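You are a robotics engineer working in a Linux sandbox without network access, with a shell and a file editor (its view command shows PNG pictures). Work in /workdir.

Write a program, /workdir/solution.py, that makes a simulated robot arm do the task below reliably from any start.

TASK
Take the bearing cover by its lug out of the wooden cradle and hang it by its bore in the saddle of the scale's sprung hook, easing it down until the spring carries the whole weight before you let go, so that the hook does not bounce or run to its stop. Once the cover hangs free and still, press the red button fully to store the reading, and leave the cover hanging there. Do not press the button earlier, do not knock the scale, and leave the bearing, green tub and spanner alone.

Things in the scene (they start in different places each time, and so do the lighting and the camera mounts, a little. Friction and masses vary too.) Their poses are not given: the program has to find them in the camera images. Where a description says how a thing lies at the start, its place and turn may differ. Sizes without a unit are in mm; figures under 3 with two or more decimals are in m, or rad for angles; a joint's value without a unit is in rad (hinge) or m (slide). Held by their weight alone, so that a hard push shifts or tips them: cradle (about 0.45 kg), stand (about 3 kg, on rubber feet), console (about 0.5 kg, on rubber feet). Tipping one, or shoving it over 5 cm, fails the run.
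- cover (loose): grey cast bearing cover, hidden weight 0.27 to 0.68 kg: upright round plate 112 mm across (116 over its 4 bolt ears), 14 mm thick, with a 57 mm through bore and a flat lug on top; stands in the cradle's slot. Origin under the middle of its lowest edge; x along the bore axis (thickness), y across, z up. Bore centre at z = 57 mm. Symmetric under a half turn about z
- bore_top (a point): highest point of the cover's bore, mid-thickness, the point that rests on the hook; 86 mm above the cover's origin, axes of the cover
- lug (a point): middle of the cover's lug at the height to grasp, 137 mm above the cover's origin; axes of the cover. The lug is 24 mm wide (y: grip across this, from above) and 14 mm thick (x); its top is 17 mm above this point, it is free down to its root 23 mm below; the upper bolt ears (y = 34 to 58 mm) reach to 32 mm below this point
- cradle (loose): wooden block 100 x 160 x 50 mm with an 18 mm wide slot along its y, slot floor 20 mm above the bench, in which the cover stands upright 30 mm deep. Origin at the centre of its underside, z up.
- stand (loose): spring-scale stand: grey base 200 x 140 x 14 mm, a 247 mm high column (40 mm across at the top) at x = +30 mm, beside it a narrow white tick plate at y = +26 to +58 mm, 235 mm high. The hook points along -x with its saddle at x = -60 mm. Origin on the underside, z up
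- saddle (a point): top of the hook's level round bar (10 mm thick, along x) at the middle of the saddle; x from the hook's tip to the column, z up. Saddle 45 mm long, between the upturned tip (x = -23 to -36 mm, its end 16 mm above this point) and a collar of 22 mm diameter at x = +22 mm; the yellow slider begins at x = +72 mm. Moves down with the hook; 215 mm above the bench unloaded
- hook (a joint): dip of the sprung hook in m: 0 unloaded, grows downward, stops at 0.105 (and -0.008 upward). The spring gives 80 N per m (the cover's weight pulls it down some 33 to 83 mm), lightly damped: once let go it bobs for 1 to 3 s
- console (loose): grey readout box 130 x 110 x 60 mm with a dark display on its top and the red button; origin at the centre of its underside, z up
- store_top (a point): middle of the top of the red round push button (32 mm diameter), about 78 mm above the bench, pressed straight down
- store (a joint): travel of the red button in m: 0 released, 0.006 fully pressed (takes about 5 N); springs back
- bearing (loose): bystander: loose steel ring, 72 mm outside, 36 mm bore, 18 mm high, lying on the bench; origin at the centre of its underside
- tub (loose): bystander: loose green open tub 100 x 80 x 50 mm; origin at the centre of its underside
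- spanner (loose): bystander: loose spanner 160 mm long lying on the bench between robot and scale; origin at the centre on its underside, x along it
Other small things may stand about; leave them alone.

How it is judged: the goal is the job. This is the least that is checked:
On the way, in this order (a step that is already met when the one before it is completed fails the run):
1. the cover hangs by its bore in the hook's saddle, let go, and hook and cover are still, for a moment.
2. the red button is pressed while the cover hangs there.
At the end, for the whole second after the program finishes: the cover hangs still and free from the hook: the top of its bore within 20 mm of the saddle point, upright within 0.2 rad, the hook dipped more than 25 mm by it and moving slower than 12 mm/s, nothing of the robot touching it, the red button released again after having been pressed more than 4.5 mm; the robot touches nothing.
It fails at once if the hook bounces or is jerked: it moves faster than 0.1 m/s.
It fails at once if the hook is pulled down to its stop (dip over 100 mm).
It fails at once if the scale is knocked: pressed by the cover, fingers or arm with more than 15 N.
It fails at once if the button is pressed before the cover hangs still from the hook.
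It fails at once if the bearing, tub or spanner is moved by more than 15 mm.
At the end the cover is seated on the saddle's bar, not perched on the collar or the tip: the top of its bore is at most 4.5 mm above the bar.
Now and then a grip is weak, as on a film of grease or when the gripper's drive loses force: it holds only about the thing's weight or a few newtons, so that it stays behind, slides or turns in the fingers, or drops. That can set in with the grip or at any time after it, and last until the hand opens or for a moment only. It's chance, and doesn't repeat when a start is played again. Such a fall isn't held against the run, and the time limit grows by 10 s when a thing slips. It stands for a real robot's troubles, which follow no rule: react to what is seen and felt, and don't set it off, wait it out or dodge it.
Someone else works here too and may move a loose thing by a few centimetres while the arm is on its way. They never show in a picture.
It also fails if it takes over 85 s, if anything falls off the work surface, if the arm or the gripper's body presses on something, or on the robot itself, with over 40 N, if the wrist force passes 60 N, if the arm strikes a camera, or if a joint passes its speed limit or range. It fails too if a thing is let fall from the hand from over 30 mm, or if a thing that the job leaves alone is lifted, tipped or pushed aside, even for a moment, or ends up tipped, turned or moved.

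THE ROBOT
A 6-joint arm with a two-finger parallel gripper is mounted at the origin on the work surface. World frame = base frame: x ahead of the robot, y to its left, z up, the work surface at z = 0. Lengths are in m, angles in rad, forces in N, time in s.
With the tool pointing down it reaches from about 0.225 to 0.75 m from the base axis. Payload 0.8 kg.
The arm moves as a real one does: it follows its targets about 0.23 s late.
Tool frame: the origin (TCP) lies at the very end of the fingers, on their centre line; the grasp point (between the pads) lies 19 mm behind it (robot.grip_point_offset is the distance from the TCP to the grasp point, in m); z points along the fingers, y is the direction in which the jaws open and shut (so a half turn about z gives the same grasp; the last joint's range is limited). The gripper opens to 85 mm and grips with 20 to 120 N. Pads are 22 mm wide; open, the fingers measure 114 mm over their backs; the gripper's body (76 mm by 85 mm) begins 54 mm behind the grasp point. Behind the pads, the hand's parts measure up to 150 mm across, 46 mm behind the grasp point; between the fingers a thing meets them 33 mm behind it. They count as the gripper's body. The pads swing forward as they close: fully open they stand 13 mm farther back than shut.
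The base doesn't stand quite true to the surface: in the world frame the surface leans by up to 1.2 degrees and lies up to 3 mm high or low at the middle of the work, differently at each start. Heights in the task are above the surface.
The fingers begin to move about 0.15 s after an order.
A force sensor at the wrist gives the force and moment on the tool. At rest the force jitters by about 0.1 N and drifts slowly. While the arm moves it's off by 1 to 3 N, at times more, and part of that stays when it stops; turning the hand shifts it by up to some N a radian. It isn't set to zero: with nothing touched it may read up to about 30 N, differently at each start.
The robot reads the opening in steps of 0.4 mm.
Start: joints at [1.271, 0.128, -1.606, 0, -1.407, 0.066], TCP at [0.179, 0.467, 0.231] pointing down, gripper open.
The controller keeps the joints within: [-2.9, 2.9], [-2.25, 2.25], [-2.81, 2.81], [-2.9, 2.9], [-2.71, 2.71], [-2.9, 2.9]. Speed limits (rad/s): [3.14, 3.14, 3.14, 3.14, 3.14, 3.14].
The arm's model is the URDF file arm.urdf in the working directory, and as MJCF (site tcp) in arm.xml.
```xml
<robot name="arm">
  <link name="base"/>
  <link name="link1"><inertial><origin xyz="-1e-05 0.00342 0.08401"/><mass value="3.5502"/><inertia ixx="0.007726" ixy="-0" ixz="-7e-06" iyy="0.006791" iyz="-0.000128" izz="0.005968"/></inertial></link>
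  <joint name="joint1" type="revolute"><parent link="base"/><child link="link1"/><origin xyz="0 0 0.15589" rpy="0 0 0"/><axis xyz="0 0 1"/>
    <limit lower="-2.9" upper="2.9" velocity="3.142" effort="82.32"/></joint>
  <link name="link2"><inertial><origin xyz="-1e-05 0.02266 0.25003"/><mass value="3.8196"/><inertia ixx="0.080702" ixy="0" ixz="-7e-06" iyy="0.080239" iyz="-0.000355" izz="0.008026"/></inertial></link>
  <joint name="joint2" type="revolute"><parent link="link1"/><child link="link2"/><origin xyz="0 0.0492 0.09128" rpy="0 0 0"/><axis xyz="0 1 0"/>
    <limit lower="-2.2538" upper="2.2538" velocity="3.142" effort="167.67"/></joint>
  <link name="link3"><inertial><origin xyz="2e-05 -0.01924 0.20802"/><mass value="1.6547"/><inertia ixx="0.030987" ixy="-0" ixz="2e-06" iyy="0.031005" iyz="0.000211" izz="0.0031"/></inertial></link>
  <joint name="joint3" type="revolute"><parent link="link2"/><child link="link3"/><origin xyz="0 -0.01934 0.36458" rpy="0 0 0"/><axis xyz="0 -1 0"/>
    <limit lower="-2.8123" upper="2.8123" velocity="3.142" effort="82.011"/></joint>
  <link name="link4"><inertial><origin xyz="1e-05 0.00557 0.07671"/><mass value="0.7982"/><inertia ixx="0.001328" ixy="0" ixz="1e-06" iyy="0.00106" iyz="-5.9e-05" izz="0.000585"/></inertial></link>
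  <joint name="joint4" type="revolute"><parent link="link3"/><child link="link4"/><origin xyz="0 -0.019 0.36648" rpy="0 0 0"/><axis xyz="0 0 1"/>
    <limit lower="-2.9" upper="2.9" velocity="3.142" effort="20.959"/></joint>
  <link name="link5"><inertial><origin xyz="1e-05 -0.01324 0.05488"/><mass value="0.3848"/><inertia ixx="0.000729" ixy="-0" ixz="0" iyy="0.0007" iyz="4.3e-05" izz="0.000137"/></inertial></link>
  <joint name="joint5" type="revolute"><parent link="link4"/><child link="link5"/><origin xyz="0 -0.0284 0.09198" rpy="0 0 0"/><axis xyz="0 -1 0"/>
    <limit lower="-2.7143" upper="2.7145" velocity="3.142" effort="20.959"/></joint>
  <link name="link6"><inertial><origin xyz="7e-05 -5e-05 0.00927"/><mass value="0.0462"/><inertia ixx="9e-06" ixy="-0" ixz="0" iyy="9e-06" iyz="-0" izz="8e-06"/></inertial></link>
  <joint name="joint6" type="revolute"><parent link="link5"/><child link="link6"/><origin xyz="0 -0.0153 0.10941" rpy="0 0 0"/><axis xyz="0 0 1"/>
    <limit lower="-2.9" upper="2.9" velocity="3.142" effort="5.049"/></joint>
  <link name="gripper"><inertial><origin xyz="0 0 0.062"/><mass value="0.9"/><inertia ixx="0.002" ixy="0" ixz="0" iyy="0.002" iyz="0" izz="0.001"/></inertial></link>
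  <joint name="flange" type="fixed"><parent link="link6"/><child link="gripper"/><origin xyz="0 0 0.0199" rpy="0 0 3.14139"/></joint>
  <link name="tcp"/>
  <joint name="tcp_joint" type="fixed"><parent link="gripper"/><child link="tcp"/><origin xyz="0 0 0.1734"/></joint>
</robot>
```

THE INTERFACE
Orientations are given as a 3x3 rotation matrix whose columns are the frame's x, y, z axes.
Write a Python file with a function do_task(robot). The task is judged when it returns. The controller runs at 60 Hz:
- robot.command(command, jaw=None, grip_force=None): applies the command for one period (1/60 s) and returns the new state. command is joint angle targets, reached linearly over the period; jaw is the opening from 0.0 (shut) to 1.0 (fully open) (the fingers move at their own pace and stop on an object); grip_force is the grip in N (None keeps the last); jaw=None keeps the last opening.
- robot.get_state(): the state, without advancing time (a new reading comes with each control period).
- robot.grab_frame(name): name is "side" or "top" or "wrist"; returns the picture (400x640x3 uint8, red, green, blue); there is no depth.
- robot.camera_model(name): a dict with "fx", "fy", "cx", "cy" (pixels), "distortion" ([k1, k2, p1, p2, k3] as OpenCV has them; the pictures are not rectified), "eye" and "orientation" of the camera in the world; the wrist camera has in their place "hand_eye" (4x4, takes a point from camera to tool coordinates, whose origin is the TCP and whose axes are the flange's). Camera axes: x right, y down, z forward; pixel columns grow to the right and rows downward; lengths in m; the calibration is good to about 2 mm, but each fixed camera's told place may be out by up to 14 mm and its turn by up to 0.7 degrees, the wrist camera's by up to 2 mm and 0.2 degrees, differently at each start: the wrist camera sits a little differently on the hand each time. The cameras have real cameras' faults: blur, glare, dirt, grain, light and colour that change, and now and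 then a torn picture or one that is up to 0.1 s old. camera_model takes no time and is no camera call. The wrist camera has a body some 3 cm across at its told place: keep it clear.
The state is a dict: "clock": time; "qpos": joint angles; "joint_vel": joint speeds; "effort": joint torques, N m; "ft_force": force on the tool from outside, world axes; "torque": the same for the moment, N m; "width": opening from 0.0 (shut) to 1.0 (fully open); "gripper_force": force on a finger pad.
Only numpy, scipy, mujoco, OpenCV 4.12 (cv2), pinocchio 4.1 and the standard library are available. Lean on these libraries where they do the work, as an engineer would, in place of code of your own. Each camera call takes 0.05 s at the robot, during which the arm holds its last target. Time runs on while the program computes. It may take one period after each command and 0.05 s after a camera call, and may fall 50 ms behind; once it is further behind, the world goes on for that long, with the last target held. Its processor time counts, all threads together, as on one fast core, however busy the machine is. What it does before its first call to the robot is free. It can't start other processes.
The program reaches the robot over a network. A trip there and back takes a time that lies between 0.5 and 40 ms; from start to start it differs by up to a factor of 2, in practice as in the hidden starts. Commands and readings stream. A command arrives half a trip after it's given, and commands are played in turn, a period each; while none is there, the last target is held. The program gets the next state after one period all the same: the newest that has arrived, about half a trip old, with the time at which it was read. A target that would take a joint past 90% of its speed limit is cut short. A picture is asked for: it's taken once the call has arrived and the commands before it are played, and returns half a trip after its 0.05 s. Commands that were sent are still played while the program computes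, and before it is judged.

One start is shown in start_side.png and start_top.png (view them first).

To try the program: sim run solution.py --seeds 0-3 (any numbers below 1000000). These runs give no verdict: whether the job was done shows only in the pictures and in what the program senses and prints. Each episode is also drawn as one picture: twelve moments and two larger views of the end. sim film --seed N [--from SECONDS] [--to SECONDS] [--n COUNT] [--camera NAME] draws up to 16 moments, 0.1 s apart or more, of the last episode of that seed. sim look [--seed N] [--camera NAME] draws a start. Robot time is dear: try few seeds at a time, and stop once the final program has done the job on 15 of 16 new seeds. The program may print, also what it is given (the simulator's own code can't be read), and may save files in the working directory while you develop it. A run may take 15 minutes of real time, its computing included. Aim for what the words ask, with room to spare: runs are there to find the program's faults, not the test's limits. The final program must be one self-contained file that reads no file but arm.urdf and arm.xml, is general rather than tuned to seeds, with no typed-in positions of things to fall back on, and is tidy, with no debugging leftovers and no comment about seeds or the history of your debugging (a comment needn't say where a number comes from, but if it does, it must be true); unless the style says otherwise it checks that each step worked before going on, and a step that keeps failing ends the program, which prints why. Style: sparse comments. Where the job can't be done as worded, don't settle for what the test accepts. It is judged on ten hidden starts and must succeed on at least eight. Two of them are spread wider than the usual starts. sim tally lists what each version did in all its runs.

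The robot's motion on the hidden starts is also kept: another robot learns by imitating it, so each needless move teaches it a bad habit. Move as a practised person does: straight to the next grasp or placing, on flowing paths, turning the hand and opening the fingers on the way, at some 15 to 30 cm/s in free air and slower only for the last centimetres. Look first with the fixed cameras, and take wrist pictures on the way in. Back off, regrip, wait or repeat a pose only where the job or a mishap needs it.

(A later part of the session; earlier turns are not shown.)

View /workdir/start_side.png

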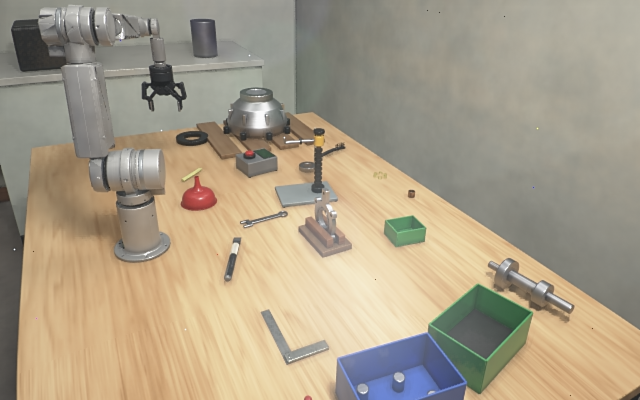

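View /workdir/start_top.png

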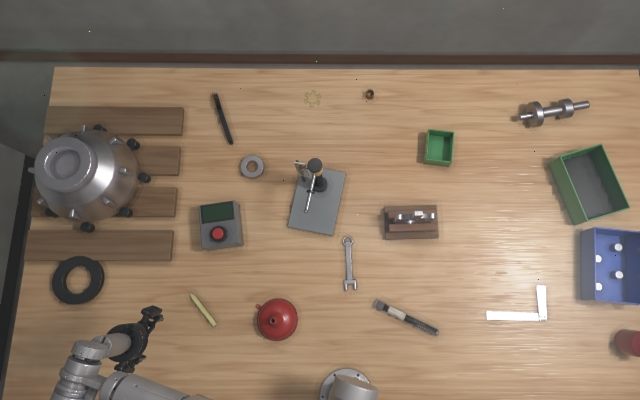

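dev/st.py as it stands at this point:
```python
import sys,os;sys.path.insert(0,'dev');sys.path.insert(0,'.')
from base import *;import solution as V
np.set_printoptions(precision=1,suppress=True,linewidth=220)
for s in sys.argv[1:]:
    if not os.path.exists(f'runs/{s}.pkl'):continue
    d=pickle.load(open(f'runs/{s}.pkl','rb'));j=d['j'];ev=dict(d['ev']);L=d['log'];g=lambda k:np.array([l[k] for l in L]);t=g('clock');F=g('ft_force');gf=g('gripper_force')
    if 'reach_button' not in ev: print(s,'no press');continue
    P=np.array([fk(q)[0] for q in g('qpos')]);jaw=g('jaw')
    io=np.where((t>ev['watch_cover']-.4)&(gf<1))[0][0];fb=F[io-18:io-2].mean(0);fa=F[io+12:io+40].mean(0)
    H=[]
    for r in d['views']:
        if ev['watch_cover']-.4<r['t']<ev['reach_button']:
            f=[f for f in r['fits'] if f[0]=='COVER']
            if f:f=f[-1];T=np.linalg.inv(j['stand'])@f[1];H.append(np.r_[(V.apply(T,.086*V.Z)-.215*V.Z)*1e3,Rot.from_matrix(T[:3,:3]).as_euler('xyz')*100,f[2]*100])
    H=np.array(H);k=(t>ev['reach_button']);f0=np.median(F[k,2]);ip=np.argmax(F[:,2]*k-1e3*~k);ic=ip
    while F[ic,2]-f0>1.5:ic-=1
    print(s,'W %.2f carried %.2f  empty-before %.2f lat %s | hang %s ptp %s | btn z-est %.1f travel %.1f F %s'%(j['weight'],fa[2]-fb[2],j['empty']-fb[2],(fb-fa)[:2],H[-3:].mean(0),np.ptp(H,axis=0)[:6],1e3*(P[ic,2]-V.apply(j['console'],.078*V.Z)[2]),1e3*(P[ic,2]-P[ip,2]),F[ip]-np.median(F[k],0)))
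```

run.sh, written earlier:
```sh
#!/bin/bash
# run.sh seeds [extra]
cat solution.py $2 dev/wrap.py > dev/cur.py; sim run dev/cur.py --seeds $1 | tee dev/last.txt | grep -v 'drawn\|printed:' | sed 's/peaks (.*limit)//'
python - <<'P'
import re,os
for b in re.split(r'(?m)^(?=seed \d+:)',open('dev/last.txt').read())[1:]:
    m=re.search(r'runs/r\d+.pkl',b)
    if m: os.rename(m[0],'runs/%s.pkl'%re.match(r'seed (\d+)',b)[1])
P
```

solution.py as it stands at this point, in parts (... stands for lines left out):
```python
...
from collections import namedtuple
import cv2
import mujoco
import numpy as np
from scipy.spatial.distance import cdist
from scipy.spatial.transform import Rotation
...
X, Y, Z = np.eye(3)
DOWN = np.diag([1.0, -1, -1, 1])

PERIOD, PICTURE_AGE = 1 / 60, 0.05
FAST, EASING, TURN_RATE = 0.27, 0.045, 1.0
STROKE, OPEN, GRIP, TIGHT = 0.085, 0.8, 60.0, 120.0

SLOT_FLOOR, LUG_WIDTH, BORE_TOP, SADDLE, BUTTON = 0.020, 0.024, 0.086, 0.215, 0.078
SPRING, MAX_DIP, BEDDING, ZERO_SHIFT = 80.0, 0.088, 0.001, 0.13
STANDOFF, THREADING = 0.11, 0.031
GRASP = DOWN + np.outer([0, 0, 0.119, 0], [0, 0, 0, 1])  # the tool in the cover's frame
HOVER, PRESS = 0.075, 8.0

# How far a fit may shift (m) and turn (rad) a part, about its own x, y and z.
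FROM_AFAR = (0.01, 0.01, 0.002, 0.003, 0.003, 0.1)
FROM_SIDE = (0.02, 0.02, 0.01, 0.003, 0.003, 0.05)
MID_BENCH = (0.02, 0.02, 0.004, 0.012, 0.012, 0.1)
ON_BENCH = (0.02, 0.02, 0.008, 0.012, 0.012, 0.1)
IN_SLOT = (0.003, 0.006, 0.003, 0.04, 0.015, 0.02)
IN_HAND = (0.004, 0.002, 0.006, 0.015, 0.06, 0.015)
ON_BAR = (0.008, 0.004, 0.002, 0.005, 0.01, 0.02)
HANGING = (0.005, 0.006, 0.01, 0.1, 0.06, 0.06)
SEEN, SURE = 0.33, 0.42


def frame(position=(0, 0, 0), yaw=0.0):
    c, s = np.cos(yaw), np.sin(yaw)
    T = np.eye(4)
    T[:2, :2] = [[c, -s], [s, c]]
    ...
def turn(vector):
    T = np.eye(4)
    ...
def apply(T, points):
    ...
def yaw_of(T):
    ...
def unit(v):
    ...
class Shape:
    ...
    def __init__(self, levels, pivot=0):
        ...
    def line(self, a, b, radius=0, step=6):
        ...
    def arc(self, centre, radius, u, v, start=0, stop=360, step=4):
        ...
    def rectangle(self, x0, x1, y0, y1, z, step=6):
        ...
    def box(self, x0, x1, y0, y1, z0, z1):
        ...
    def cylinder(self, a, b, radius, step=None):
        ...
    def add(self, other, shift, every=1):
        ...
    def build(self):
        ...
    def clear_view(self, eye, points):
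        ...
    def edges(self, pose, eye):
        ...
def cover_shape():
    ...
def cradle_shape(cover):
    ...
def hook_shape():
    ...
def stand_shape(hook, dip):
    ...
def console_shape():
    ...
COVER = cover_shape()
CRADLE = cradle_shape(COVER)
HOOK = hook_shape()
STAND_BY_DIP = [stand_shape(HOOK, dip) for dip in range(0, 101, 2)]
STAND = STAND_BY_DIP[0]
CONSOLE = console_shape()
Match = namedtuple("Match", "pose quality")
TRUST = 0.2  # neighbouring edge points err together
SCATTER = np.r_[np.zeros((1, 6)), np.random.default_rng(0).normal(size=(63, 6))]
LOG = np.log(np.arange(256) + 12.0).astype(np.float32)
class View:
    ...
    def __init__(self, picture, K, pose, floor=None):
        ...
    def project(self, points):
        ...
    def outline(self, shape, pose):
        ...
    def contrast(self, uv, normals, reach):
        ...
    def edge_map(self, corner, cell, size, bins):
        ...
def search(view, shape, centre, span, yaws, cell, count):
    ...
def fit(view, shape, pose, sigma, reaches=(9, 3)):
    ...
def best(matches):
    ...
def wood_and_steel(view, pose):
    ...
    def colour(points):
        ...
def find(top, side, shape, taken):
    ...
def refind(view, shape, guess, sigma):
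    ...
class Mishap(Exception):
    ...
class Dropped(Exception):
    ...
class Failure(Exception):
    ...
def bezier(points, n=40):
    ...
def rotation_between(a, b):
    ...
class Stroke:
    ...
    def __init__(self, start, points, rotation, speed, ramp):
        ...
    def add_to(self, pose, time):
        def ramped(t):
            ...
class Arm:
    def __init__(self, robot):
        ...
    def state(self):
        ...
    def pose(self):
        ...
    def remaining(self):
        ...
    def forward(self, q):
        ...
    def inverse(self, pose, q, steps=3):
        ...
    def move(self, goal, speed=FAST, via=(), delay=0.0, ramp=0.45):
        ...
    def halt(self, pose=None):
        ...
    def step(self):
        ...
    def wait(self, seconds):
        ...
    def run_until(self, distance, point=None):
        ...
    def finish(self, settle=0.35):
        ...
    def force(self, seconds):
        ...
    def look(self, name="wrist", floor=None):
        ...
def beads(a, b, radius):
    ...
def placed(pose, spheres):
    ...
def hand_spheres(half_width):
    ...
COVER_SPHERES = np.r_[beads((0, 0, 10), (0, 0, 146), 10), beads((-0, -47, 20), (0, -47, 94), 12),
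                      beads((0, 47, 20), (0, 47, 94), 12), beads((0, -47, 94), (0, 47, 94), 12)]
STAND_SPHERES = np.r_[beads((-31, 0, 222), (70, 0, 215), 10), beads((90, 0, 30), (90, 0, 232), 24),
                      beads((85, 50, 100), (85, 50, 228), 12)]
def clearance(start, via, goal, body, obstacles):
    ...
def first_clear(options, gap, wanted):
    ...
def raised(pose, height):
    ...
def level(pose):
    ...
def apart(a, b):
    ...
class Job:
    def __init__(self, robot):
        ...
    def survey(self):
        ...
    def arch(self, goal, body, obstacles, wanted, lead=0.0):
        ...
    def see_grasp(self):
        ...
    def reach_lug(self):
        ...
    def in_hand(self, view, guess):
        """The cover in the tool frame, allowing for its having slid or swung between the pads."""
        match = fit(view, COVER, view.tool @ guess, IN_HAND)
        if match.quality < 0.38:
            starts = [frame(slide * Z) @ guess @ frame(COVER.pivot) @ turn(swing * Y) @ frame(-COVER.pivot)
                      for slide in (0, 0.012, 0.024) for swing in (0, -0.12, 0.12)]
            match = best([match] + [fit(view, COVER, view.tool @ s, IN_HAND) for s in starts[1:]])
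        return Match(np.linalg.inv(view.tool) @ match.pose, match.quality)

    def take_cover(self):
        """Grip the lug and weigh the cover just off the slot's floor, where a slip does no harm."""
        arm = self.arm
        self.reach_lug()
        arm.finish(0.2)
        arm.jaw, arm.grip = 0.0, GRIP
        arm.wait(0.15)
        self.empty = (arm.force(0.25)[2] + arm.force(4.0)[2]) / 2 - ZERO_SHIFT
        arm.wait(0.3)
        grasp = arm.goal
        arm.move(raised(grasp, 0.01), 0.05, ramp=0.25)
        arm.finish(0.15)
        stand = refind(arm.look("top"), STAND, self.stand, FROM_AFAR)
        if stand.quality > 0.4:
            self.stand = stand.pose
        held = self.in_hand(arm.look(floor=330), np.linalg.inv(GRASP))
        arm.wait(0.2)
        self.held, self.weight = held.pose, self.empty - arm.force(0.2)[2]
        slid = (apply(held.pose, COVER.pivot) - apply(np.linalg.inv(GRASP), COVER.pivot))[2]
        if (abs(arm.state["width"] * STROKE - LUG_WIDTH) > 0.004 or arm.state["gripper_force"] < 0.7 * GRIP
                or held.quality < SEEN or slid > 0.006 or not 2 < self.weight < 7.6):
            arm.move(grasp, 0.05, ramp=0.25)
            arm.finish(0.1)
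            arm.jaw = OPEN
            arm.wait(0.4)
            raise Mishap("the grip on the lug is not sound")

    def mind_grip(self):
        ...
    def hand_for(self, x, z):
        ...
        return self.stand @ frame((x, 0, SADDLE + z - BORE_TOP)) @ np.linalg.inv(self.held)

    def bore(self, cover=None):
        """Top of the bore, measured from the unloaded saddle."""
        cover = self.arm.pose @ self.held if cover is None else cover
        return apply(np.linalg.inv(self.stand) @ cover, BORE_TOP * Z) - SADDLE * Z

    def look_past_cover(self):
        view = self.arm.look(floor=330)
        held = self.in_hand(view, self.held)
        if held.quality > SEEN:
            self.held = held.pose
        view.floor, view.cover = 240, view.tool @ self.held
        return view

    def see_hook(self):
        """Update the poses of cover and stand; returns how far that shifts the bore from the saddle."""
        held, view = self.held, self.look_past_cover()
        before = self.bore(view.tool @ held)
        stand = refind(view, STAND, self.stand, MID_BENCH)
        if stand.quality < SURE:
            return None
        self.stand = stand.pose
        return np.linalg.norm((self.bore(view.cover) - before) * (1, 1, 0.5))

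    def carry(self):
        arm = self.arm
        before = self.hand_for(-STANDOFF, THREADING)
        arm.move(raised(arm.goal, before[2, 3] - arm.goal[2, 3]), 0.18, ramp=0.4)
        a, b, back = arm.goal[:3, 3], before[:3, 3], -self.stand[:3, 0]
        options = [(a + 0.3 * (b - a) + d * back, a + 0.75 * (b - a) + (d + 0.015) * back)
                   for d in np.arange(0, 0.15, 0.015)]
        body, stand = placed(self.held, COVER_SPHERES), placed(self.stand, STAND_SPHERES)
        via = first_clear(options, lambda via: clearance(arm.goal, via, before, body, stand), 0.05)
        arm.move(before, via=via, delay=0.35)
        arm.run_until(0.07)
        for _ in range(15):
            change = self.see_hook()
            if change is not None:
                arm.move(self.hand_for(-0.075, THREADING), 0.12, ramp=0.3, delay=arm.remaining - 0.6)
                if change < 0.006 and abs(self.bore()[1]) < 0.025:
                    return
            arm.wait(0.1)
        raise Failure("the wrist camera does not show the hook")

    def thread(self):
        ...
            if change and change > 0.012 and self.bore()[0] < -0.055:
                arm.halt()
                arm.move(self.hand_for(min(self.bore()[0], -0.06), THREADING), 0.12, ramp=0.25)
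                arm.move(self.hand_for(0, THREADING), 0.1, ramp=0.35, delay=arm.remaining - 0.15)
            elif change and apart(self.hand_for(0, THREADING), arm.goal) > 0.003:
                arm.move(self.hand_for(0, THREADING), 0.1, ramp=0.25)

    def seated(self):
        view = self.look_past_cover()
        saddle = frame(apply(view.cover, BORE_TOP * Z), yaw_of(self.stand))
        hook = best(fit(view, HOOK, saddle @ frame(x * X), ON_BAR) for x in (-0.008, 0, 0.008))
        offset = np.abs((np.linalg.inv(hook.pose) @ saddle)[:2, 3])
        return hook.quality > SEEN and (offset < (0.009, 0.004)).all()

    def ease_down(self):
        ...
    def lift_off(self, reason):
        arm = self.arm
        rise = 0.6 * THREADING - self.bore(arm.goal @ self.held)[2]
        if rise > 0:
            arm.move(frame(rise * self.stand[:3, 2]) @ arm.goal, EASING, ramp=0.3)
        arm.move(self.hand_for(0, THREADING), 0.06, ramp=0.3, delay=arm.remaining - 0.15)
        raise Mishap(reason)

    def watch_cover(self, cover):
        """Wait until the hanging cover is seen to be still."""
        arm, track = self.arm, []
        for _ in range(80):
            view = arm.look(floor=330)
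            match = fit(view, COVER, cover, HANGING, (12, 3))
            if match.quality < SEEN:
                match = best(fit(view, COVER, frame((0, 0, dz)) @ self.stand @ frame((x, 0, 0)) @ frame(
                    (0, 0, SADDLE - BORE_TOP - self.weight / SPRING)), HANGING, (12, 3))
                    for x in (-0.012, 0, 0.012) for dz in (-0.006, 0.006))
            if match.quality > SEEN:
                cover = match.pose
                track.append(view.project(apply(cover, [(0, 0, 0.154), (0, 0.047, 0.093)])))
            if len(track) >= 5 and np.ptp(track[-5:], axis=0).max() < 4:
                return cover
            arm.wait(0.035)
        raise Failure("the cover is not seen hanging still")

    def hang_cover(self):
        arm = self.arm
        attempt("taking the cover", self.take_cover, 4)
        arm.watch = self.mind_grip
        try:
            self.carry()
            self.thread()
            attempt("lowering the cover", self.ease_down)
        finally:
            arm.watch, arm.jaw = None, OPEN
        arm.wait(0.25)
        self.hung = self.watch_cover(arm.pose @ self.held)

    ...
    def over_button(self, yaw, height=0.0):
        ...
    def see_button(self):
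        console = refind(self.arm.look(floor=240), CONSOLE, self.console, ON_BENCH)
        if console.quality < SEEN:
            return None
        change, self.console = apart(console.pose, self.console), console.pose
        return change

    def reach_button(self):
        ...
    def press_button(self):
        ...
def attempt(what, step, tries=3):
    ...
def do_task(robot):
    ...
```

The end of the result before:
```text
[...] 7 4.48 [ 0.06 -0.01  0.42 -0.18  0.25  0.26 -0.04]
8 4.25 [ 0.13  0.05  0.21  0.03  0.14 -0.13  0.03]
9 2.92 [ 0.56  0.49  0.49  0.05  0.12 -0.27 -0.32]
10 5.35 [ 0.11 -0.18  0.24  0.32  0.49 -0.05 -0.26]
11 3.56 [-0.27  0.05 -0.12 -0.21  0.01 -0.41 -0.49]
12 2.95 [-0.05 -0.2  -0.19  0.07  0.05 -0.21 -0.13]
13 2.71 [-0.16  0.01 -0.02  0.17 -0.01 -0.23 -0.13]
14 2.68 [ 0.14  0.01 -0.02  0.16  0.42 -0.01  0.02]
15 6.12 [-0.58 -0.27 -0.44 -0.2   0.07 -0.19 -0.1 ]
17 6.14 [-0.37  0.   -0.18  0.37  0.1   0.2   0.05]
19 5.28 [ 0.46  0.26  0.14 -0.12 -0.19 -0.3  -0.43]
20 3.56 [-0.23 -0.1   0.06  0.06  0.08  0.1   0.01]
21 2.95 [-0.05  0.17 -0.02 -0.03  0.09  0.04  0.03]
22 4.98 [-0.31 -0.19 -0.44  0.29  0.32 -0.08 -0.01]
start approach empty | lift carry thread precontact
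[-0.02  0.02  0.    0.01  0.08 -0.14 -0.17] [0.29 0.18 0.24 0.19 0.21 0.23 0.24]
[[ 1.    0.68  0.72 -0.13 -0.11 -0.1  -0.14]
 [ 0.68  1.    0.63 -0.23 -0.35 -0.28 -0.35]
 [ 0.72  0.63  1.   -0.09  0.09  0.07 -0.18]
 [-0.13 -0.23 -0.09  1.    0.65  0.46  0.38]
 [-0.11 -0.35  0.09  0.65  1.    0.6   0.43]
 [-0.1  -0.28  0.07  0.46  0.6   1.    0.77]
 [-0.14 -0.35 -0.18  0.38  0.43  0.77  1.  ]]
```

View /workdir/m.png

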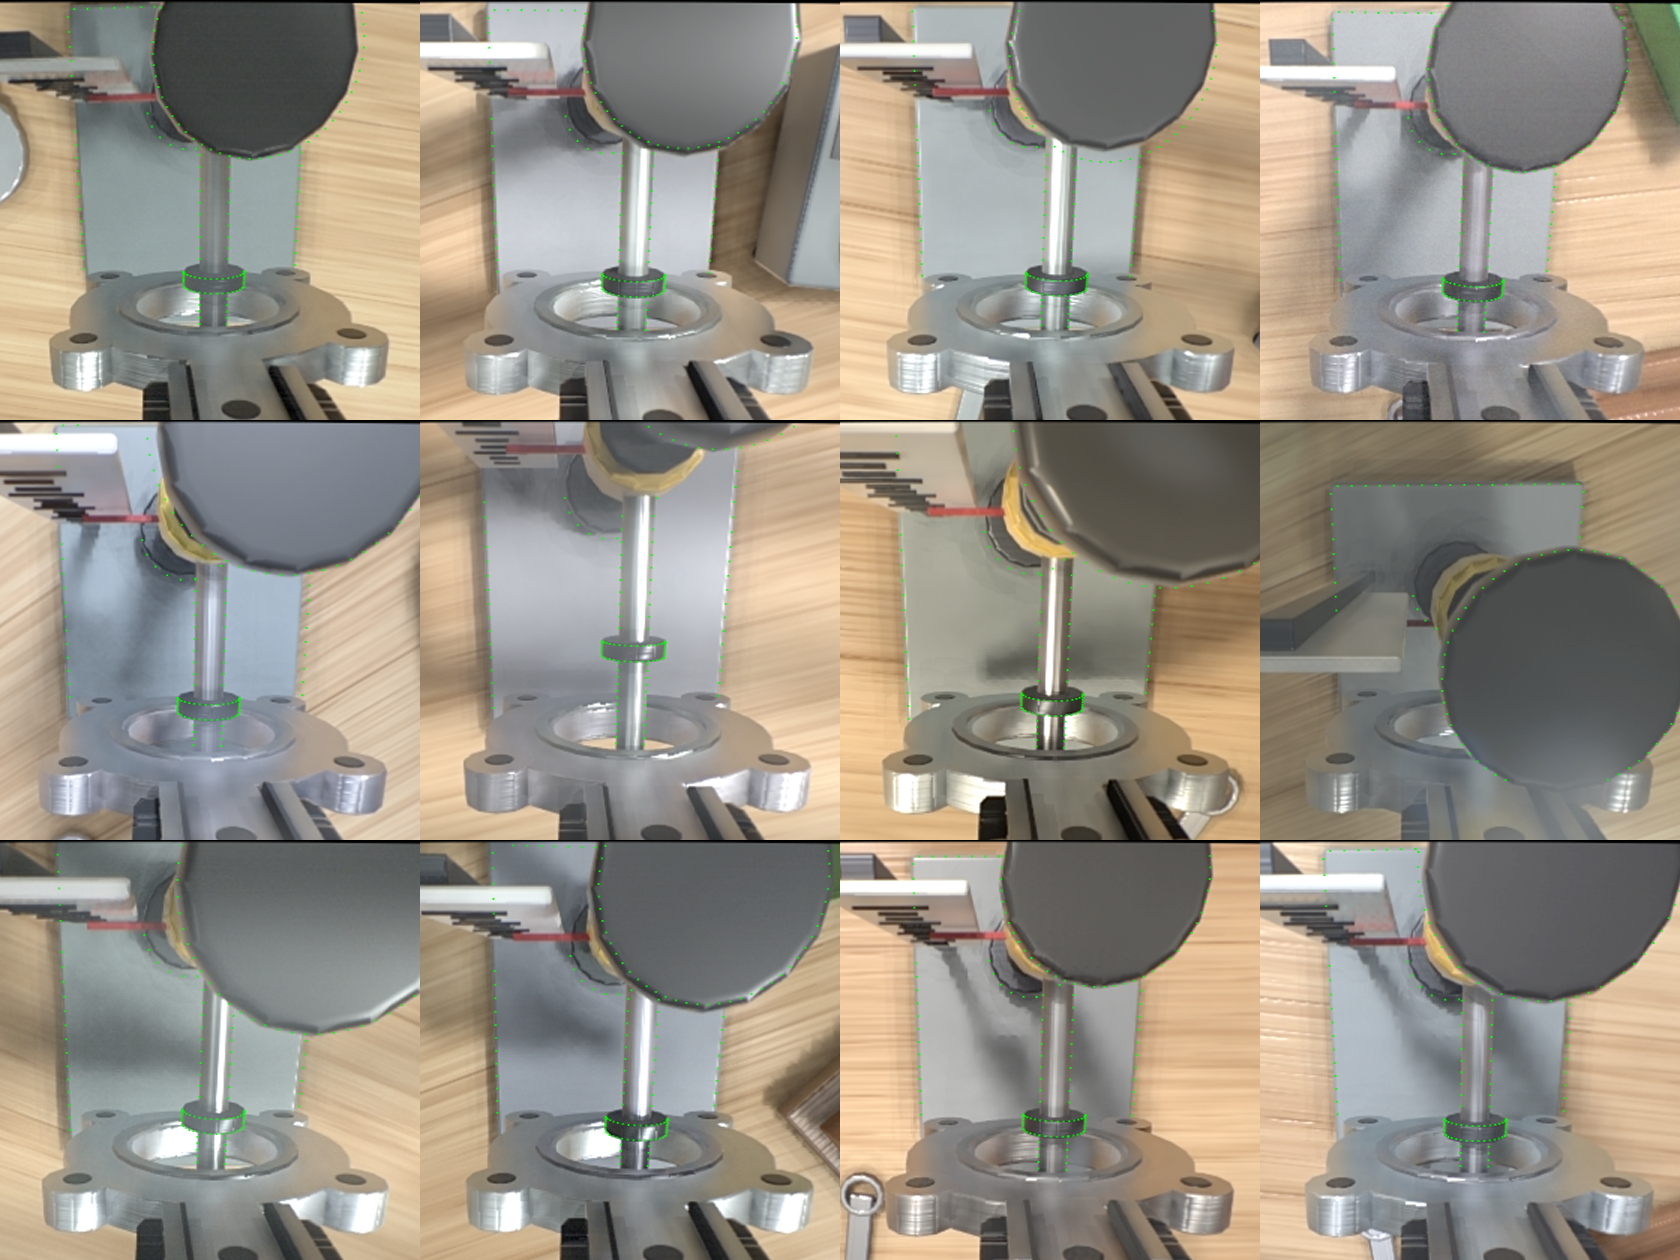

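```bash
cd /workdir; python - <<'E'
s=open('solution.py').read()
a=s.index('    def look_past_cover');b=s.index('    def carry(')
s=s[:a]+'''    def see_hook(self):
        """Update the poses of cover and stand; returns how far that shifts the bore from the saddle."""
        view = self.arm.look(floor=330)
        before, held = self.bore(view.tool @ self.held), self.in_hand(view, self.held)
        if held.quality > SEEN:
            self.held = held.pose
        view.floor, view.cover = 240, view.tool @ self.held
        dip = np.clip(-self.bore(view.cover)[2], 0, 0.1)
        stand = refind(view, STAND_BY_DIP[round(dip / 0.002)], self.stand, MID_BENCH)
        if stand.quality < SURE:
            return None
        shift = np.linalg.norm(apply(stand.pose, SADDLE * Z) - apply(self.stand, SADDLE * Z))
        if dip == 0 or shift > MOVED:
            self.stand = stand.pose
        return np.linalg.norm((self.bore(view.cover) - before) * (1, 1, 0.5))

'''+s[b:]
a=s.index('    def seated');b=s.index('    def watch_cover')
s=s[:a]+'''    def lower(self):
        """Bring the bore down on the saddle and on to the dip that the weight calls for."""
        arm, unseen = self.arm, 0
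        dip = min(self.weight / SPRING, MAX_DIP)
        arm.move(self.hand_for(0, -dip), EASING, ramp=0.35, delay=arm.remaining - 0.3)
        while arm.strokes or unseen:
            for _ in range(14):
                arm.step()
                if arm.strokes and self.bore()[2] < -0.015 and arm.force(0.2)[2] > self.empty + 1.2:
                    arm.halt(arm.pose)
            change = self.see_hook()
            unseen = unseen + 1 if change is None else 0
            if unseen > 2 or (change or 0) > MOVED:
                self.lift_off("hook or cover is not where it was")
            if change and self.bore()[2] > 0.008:
                arm.move(self.hand_for(0, -dip), 0.02, ramp=0.25)

    def balance(self):
        """Trim the height until the fingers carry nothing."""
        arm = self.arm
        for _ in range(5):
            arm.finish(0.15)
            if self.confirm_hook() > MOVED or (np.abs(self.bore()[:2]) > (0.009, 0.004)).any():
                self.lift_off("the cover is not in the middle of the saddle")
            arm.wait(0.35)
            dip = -self.bore()[2]
            felt, expected = self.empty - arm.force(0.35)[2], self.weight - SPRING * dip
            carried = felt + 0.2 * np.clip(expected - felt, -0.6, 0.6)
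            print('trim %.2f %.2f'%(felt,expected), self.bore().round(4))
            extra = min(carried / SPRING, MAX_DIP - dip)
            if abs(extra) < 0.002:
                return
            arm.move(frame(-extra * self.stand[:3, 2]) @ arm.goal, 0.03, ramp=0.25)
        self.lift_off("the spring does not take the weight")

    def ease_down(self):
        self.lower()
        self.balance()

    def confirm_hook(self):
        for _ in range(3):
            if (change := self.see_hook()) is not None:
                return change
        return np.inf

    def lift_off(self, reason):
        """Unload the hook gently and line the bore up afresh."""
        arm = self.arm
        arm.halt()
        rise = THREADING - self.bore(arm.goal @ self.held)[2]
        arm.move(frame(rise * self.stand[:3, 2]) @ arm.goal, EASING, ramp=0.3)
        arm.finish(0.1)
        if self.confirm_hook() == np.inf:
            raise Failure("the wrist camera does not show the hook")
        arm.move(self.hand_for(self.bore()[0], THREADING), 0.08, ramp=0.2)
        arm.move(self.hand_for(0, THREADING), 0.08, ramp=0.3, delay=arm.remaining - 0.2)
        raise Mishap(reason)

'''+s[b:]
s=s.replace(" / 2 - ZERO_SHIFT"," / 2").replace("SPRING, MAX_DIP, BEDDING, ZERO_SHIFT = 80.0, 0.088, 0.001, 0.13","SPRING, MAX_DIP, MOVED = 80.0, 0.088, 0.008").replace("SEEN, SURE = 0.33, 0.42","SEEN, SURE = 0.28, 0.41").replace("ON_BAR = (0.008, 0.004, 0.002, 0.005, 0.01, 0.02)\n","").replace("if match.quality < 0.38:","if match.quality < 0.33:").replace("if console.quality < SEEN:","if console.quality < 0.34:")
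s=s.replace('attempt("lowering the cover", self.ease_down)','attempt("lowering the cover", self.ease_down, 4)')
open('solution.py','w').write(s)
E
for s in 16 18; do dev/run.sh $s | grep -v 'runs/'; done;  dev/run.sh 23-34 | grep -v 'runs/\|The cover hangs'; python dev/st.py 16 18 $(seq 23 34)
```

```text
seed 16: ran (23.24 s, 0.15 s of it while the program computed)
  : {'wrist_N': 10.21, 'joint_speed': 0.32}; upsets: ['stand was moved 20 mm at 10.0 s']
    lowering the cover: hook or cover is not where it was
    trim -0.29 -0.03 [ 0.0002  0.     -0.0656]
    trim -0.01 0.21 [-0.0001  0.     -0.0626]
    The cover hangs from the hook and the reading is stored.
1 run
seed 18: ran (27.59 s, 0.3 s of it while the program computed)
  : {'wrist_N': 15.11, 'joint_speed': 0.25}; upsets: ['stand was moved 35 mm at 12.0 s']
    lowering the cover: hook or cover is not where it was
    trim -0.36 -0.14 [ 0.0018 -0.0001 -0.0627]
    trim 0.25 0.15 [ 0.0014 -0.0001 -0.0591]
    trim 0.01 -0.03 [ 0.0021  0.0001 -0.0613]
    The cover hangs from the hook and the reading is stored.
1 run
seed 23: ran (20.97 s, 0.35 s of it while the program computed)
  : {'wrist_N': 13.3, 'joint_speed': 0.44}; upsets: ['stand was moved 27 mm at 8.0 s']
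    lowering the cover: hook or cover is not where it was
    trim -0.15 0.07 [-0.0002  0.0001 -0.072 ]
seed 24: ran (26.77 s, 0.28 s of it while the program computed)
  : {'wrist_N': 13.1, 'joint_speed': 0.2}; upsets: ['stand was moved 35 mm at 9.3 s']
    lowering the cover: hook or cover is not where it was
    lowering the cover: hook or cover is not where it was
    trim -0.13 0.02 [ 0.0001 -0.0001 -0.0639]
seed 25: ran (17.8 s, 0.3 s of it while the program computed)
  : {'wrist_N': 16.74, 'joint_speed': 0.27}
    trim -0.03 -0.05 [ 0.0007  0.0001 -0.0536]
seed 26: ran (10.64 s, 0.15 s of it while the program computed)
  : {'wrist_N': 4.77, 'joint_speed': 0.23}
    Stopped: the wrist camera does not show the hook
seed 27: ran (19.56 s, 0.24 s of it while the program computed)
  : {'wrist_N': 13.77, 'joint_speed': 0.24}; upsets: ['stand was moved 32 mm at 4.9 s']
    trim -0.06 -0.01 [ 0.0001  0.0001 -0.0366]
seed 28: ran (20.97 s, 0.32 s of it while the program computed)
  : {'wrist_N': 11.95, 'joint_speed': 0.26}
    trim 0.11 -0.02 [ 0.0002 -0.0001 -0.0614]
seed 29: ran (22.11 s, 0.2 s of it while the program computed)
  : {'wrist_N': 13.11, 'joint_speed': 0.25}
    trim -0.70 0.02 [ 0.0002 -0.0001 -0.0522]
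    trim 0.25 0.59 [ 0.0001 -0.     -0.0451]
    trim -0.20 0.29 [ 0.0003 -0.     -0.0487]
seed 30: ran (18.93 s, 0.27 s of it while the program computed)
  : {'wrist_N': 12.78, 'joint_speed': 0.39}
    trim -0.29 -0.08 [ 0.0011  0.0001 -0.0547]
    trim 0.04 0.10 [ 0.0009  0.0001 -0.0525]
seed 31: ran (19.39 s, 0.41 s of it while the program computed)
  : {'wrist_N': 9.53, 'joint_speed': 0.18}
    trim 0.19 -0.02 [ 0.0008  0.0001 -0.0731]
seed 32: ran (19.27 s, 0.19 s of it while the program computed)
  : {'wrist_N': 16.97, 'joint_speed': 0.22}
    trim -0.12 -0.03 [ 0.0008 -0.0001 -0.0494]
seed 33: ran (21.49 s, 0.28 s of it while the program computed)
  : {'wrist_N': 11.57, 'joint_speed': 0.26}
    trim -0.61 -0.10 [-0.0009  0.0003 -0.0803]
    trim 0.09 0.40 [-0.0008  0.0005 -0.0741]
seed 34: ran (20.17 s, 0.2 s of it while the program computed)
  : {'wrist_N': 13.46, 'joint_speed': 0.4}
    trim -0.53 -0.41 [-0.0003 -0.0001 -0.0883]
    trim 0.37 0.08 [-0.0004 -0.0002 -0.0822]
    trim -0.12 -0.22 [-0.0003 -0.0002 -0.0859]
12 run
16 W 5.22 carried 0.04  empty-before 0.02 lat [-0.2  0.6] | hang [  0.4   0.4 -61.4   1.5  -3.3  -0.3  51.4] ptp [0.4 0.4 3.2 4.2 4.3 1.3] | btn z-est -1.7 travel 6.1 F [-3.5 -2.   9.6]
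18 W 4.88 carried -0.21  empty-before -0.09 lat [1.2 1.1] | hang [  1.9  -0.1 -60.7   2.2  -2.2  -0.1  38.3] ptp [0.1 0.1 1.8 3.4 0.5 0.2] | btn z-est -3.5 travel 5.8 F [-3.5 -1.5 14.6]
23 W 5.83 carried -0.47  empty-before -0.12 lat [-0.  2.] | hang [ -0.1   0.3 -69.5   3.4  -3.    0.3  45.8] ptp [0.4 0.2 3.6 3.9 4.1 0.7] | btn z-est -2.1 travel 5.8 F [-4.4  1.1 12.4]
24 W 5.12 carried 0.10  empty-before -0.15 lat [ 1.1 -0.3] | hang [  0.5  -0.3 -66.9   0.5  -6.3  -0.5  49.8] ptp [0.5 0.1 6.  2.1 3.5 0.7] | btn z-est 0.4 travel 5.8 F [-2.7  4.3 11.9]
25 W 4.24 carried -0.33  empty-before 0.02 lat [-0.4  0.4] | hang [  0.3   0.2 -52.6  -1.2   0.1   0.1  50.6] ptp [0.1 0.2 1.7 2.  0.3 0.5] | btn z-est -0.9 travel 6.0 F [-4.4  2.  15.9]
26 no press
27 W 2.92 carried -0.35  empty-before -0.04 lat [0.  0.7] | hang [  0.4   0.  -34.    2.1  -4.5  -0.1  45.8] ptp [0.4 0.3 2.7 1.2 3.8 1.1] | btn z-est 1.0 travel 6.3 F [-2.6 -2.2 13.8]
28 W 4.89 carried 0.22  empty-before 0.08 lat [1.1 1.3] | hang [  0.6   0.2 -61.9   1.6  -2.5   0.7  46.8] ptp [0.3 0.3 4.9 4.6 3.7 0.7] | btn z-est -0.2 travel 6.2 F [-3.7 -1.  11. ]
29 W 4.19 carried -0.42  empty-before -0.24 lat [ 0.4 -1.5] | hang [  0.7  -0.5 -45.3  -1.1  -3.5  -1.2  52.1] ptp [0.6 0.3 3.8 5.4 2.9 0.4] | btn z-est 0.0 travel 6.2 F [-2.7  3.  12.3]
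30 W 4.30 carried -0.41  empty-before 0.03 lat [-0.4 -1. ] | hang [  1.   -0.2 -50.5   0.3  -5.3   0.   55.3] ptp [0.3 0.2 2.6 2.3 0.4 0.2] | btn z-est -1.4 travel 5.7 F [-4.1  0.5 12.1]
31 W 5.82 carried 0.06  empty-before 0.16 lat [1.1 0.9] | hang [  0.7   0.2 -73.3   2.9  -2.9   0.6  53.5] ptp [0.7 0.2 3.  6.  4.3 1.1] | btn z-est -2.6 travel 5.6 F [-2.3  2.2  9. ]
32 W 3.92 carried -0.52  empty-before -0.15 lat [0.4 0.4] | hang [  0.9  -0.3 -50.5   1.4  -5.   -0.6  52.5] ptp [0.5 0.1 3.  2.6 3.4 1. ] | btn z-est -2.4 travel 6.1 F [-4.9 -1.1 16.3]
33 W 6.33 carried -0.02  empty-before 0.21 lat [ 1.5 -2.9] | hang [ -0.6  -0.  -74.5  -0.   -2.4  -1.2  55.3] ptp [0.8 0.4 4.3 6.  3.9 0.7] | btn z-est -0.8 travel 5.6 F [-3.8 -1.9 10.5]
34 W 6.66 carried -0.29  empty-before -0.17 lat [-0.8  2.1] | hang [  0.1   0.4 -85.    1.5  -2.4  -0.6  53.8] ptp [0.4 0.2 3.4 2.3 2.  0.8] | btn z-est -0.5 travel 6.2 F [-4.8  2.  12.6]
```

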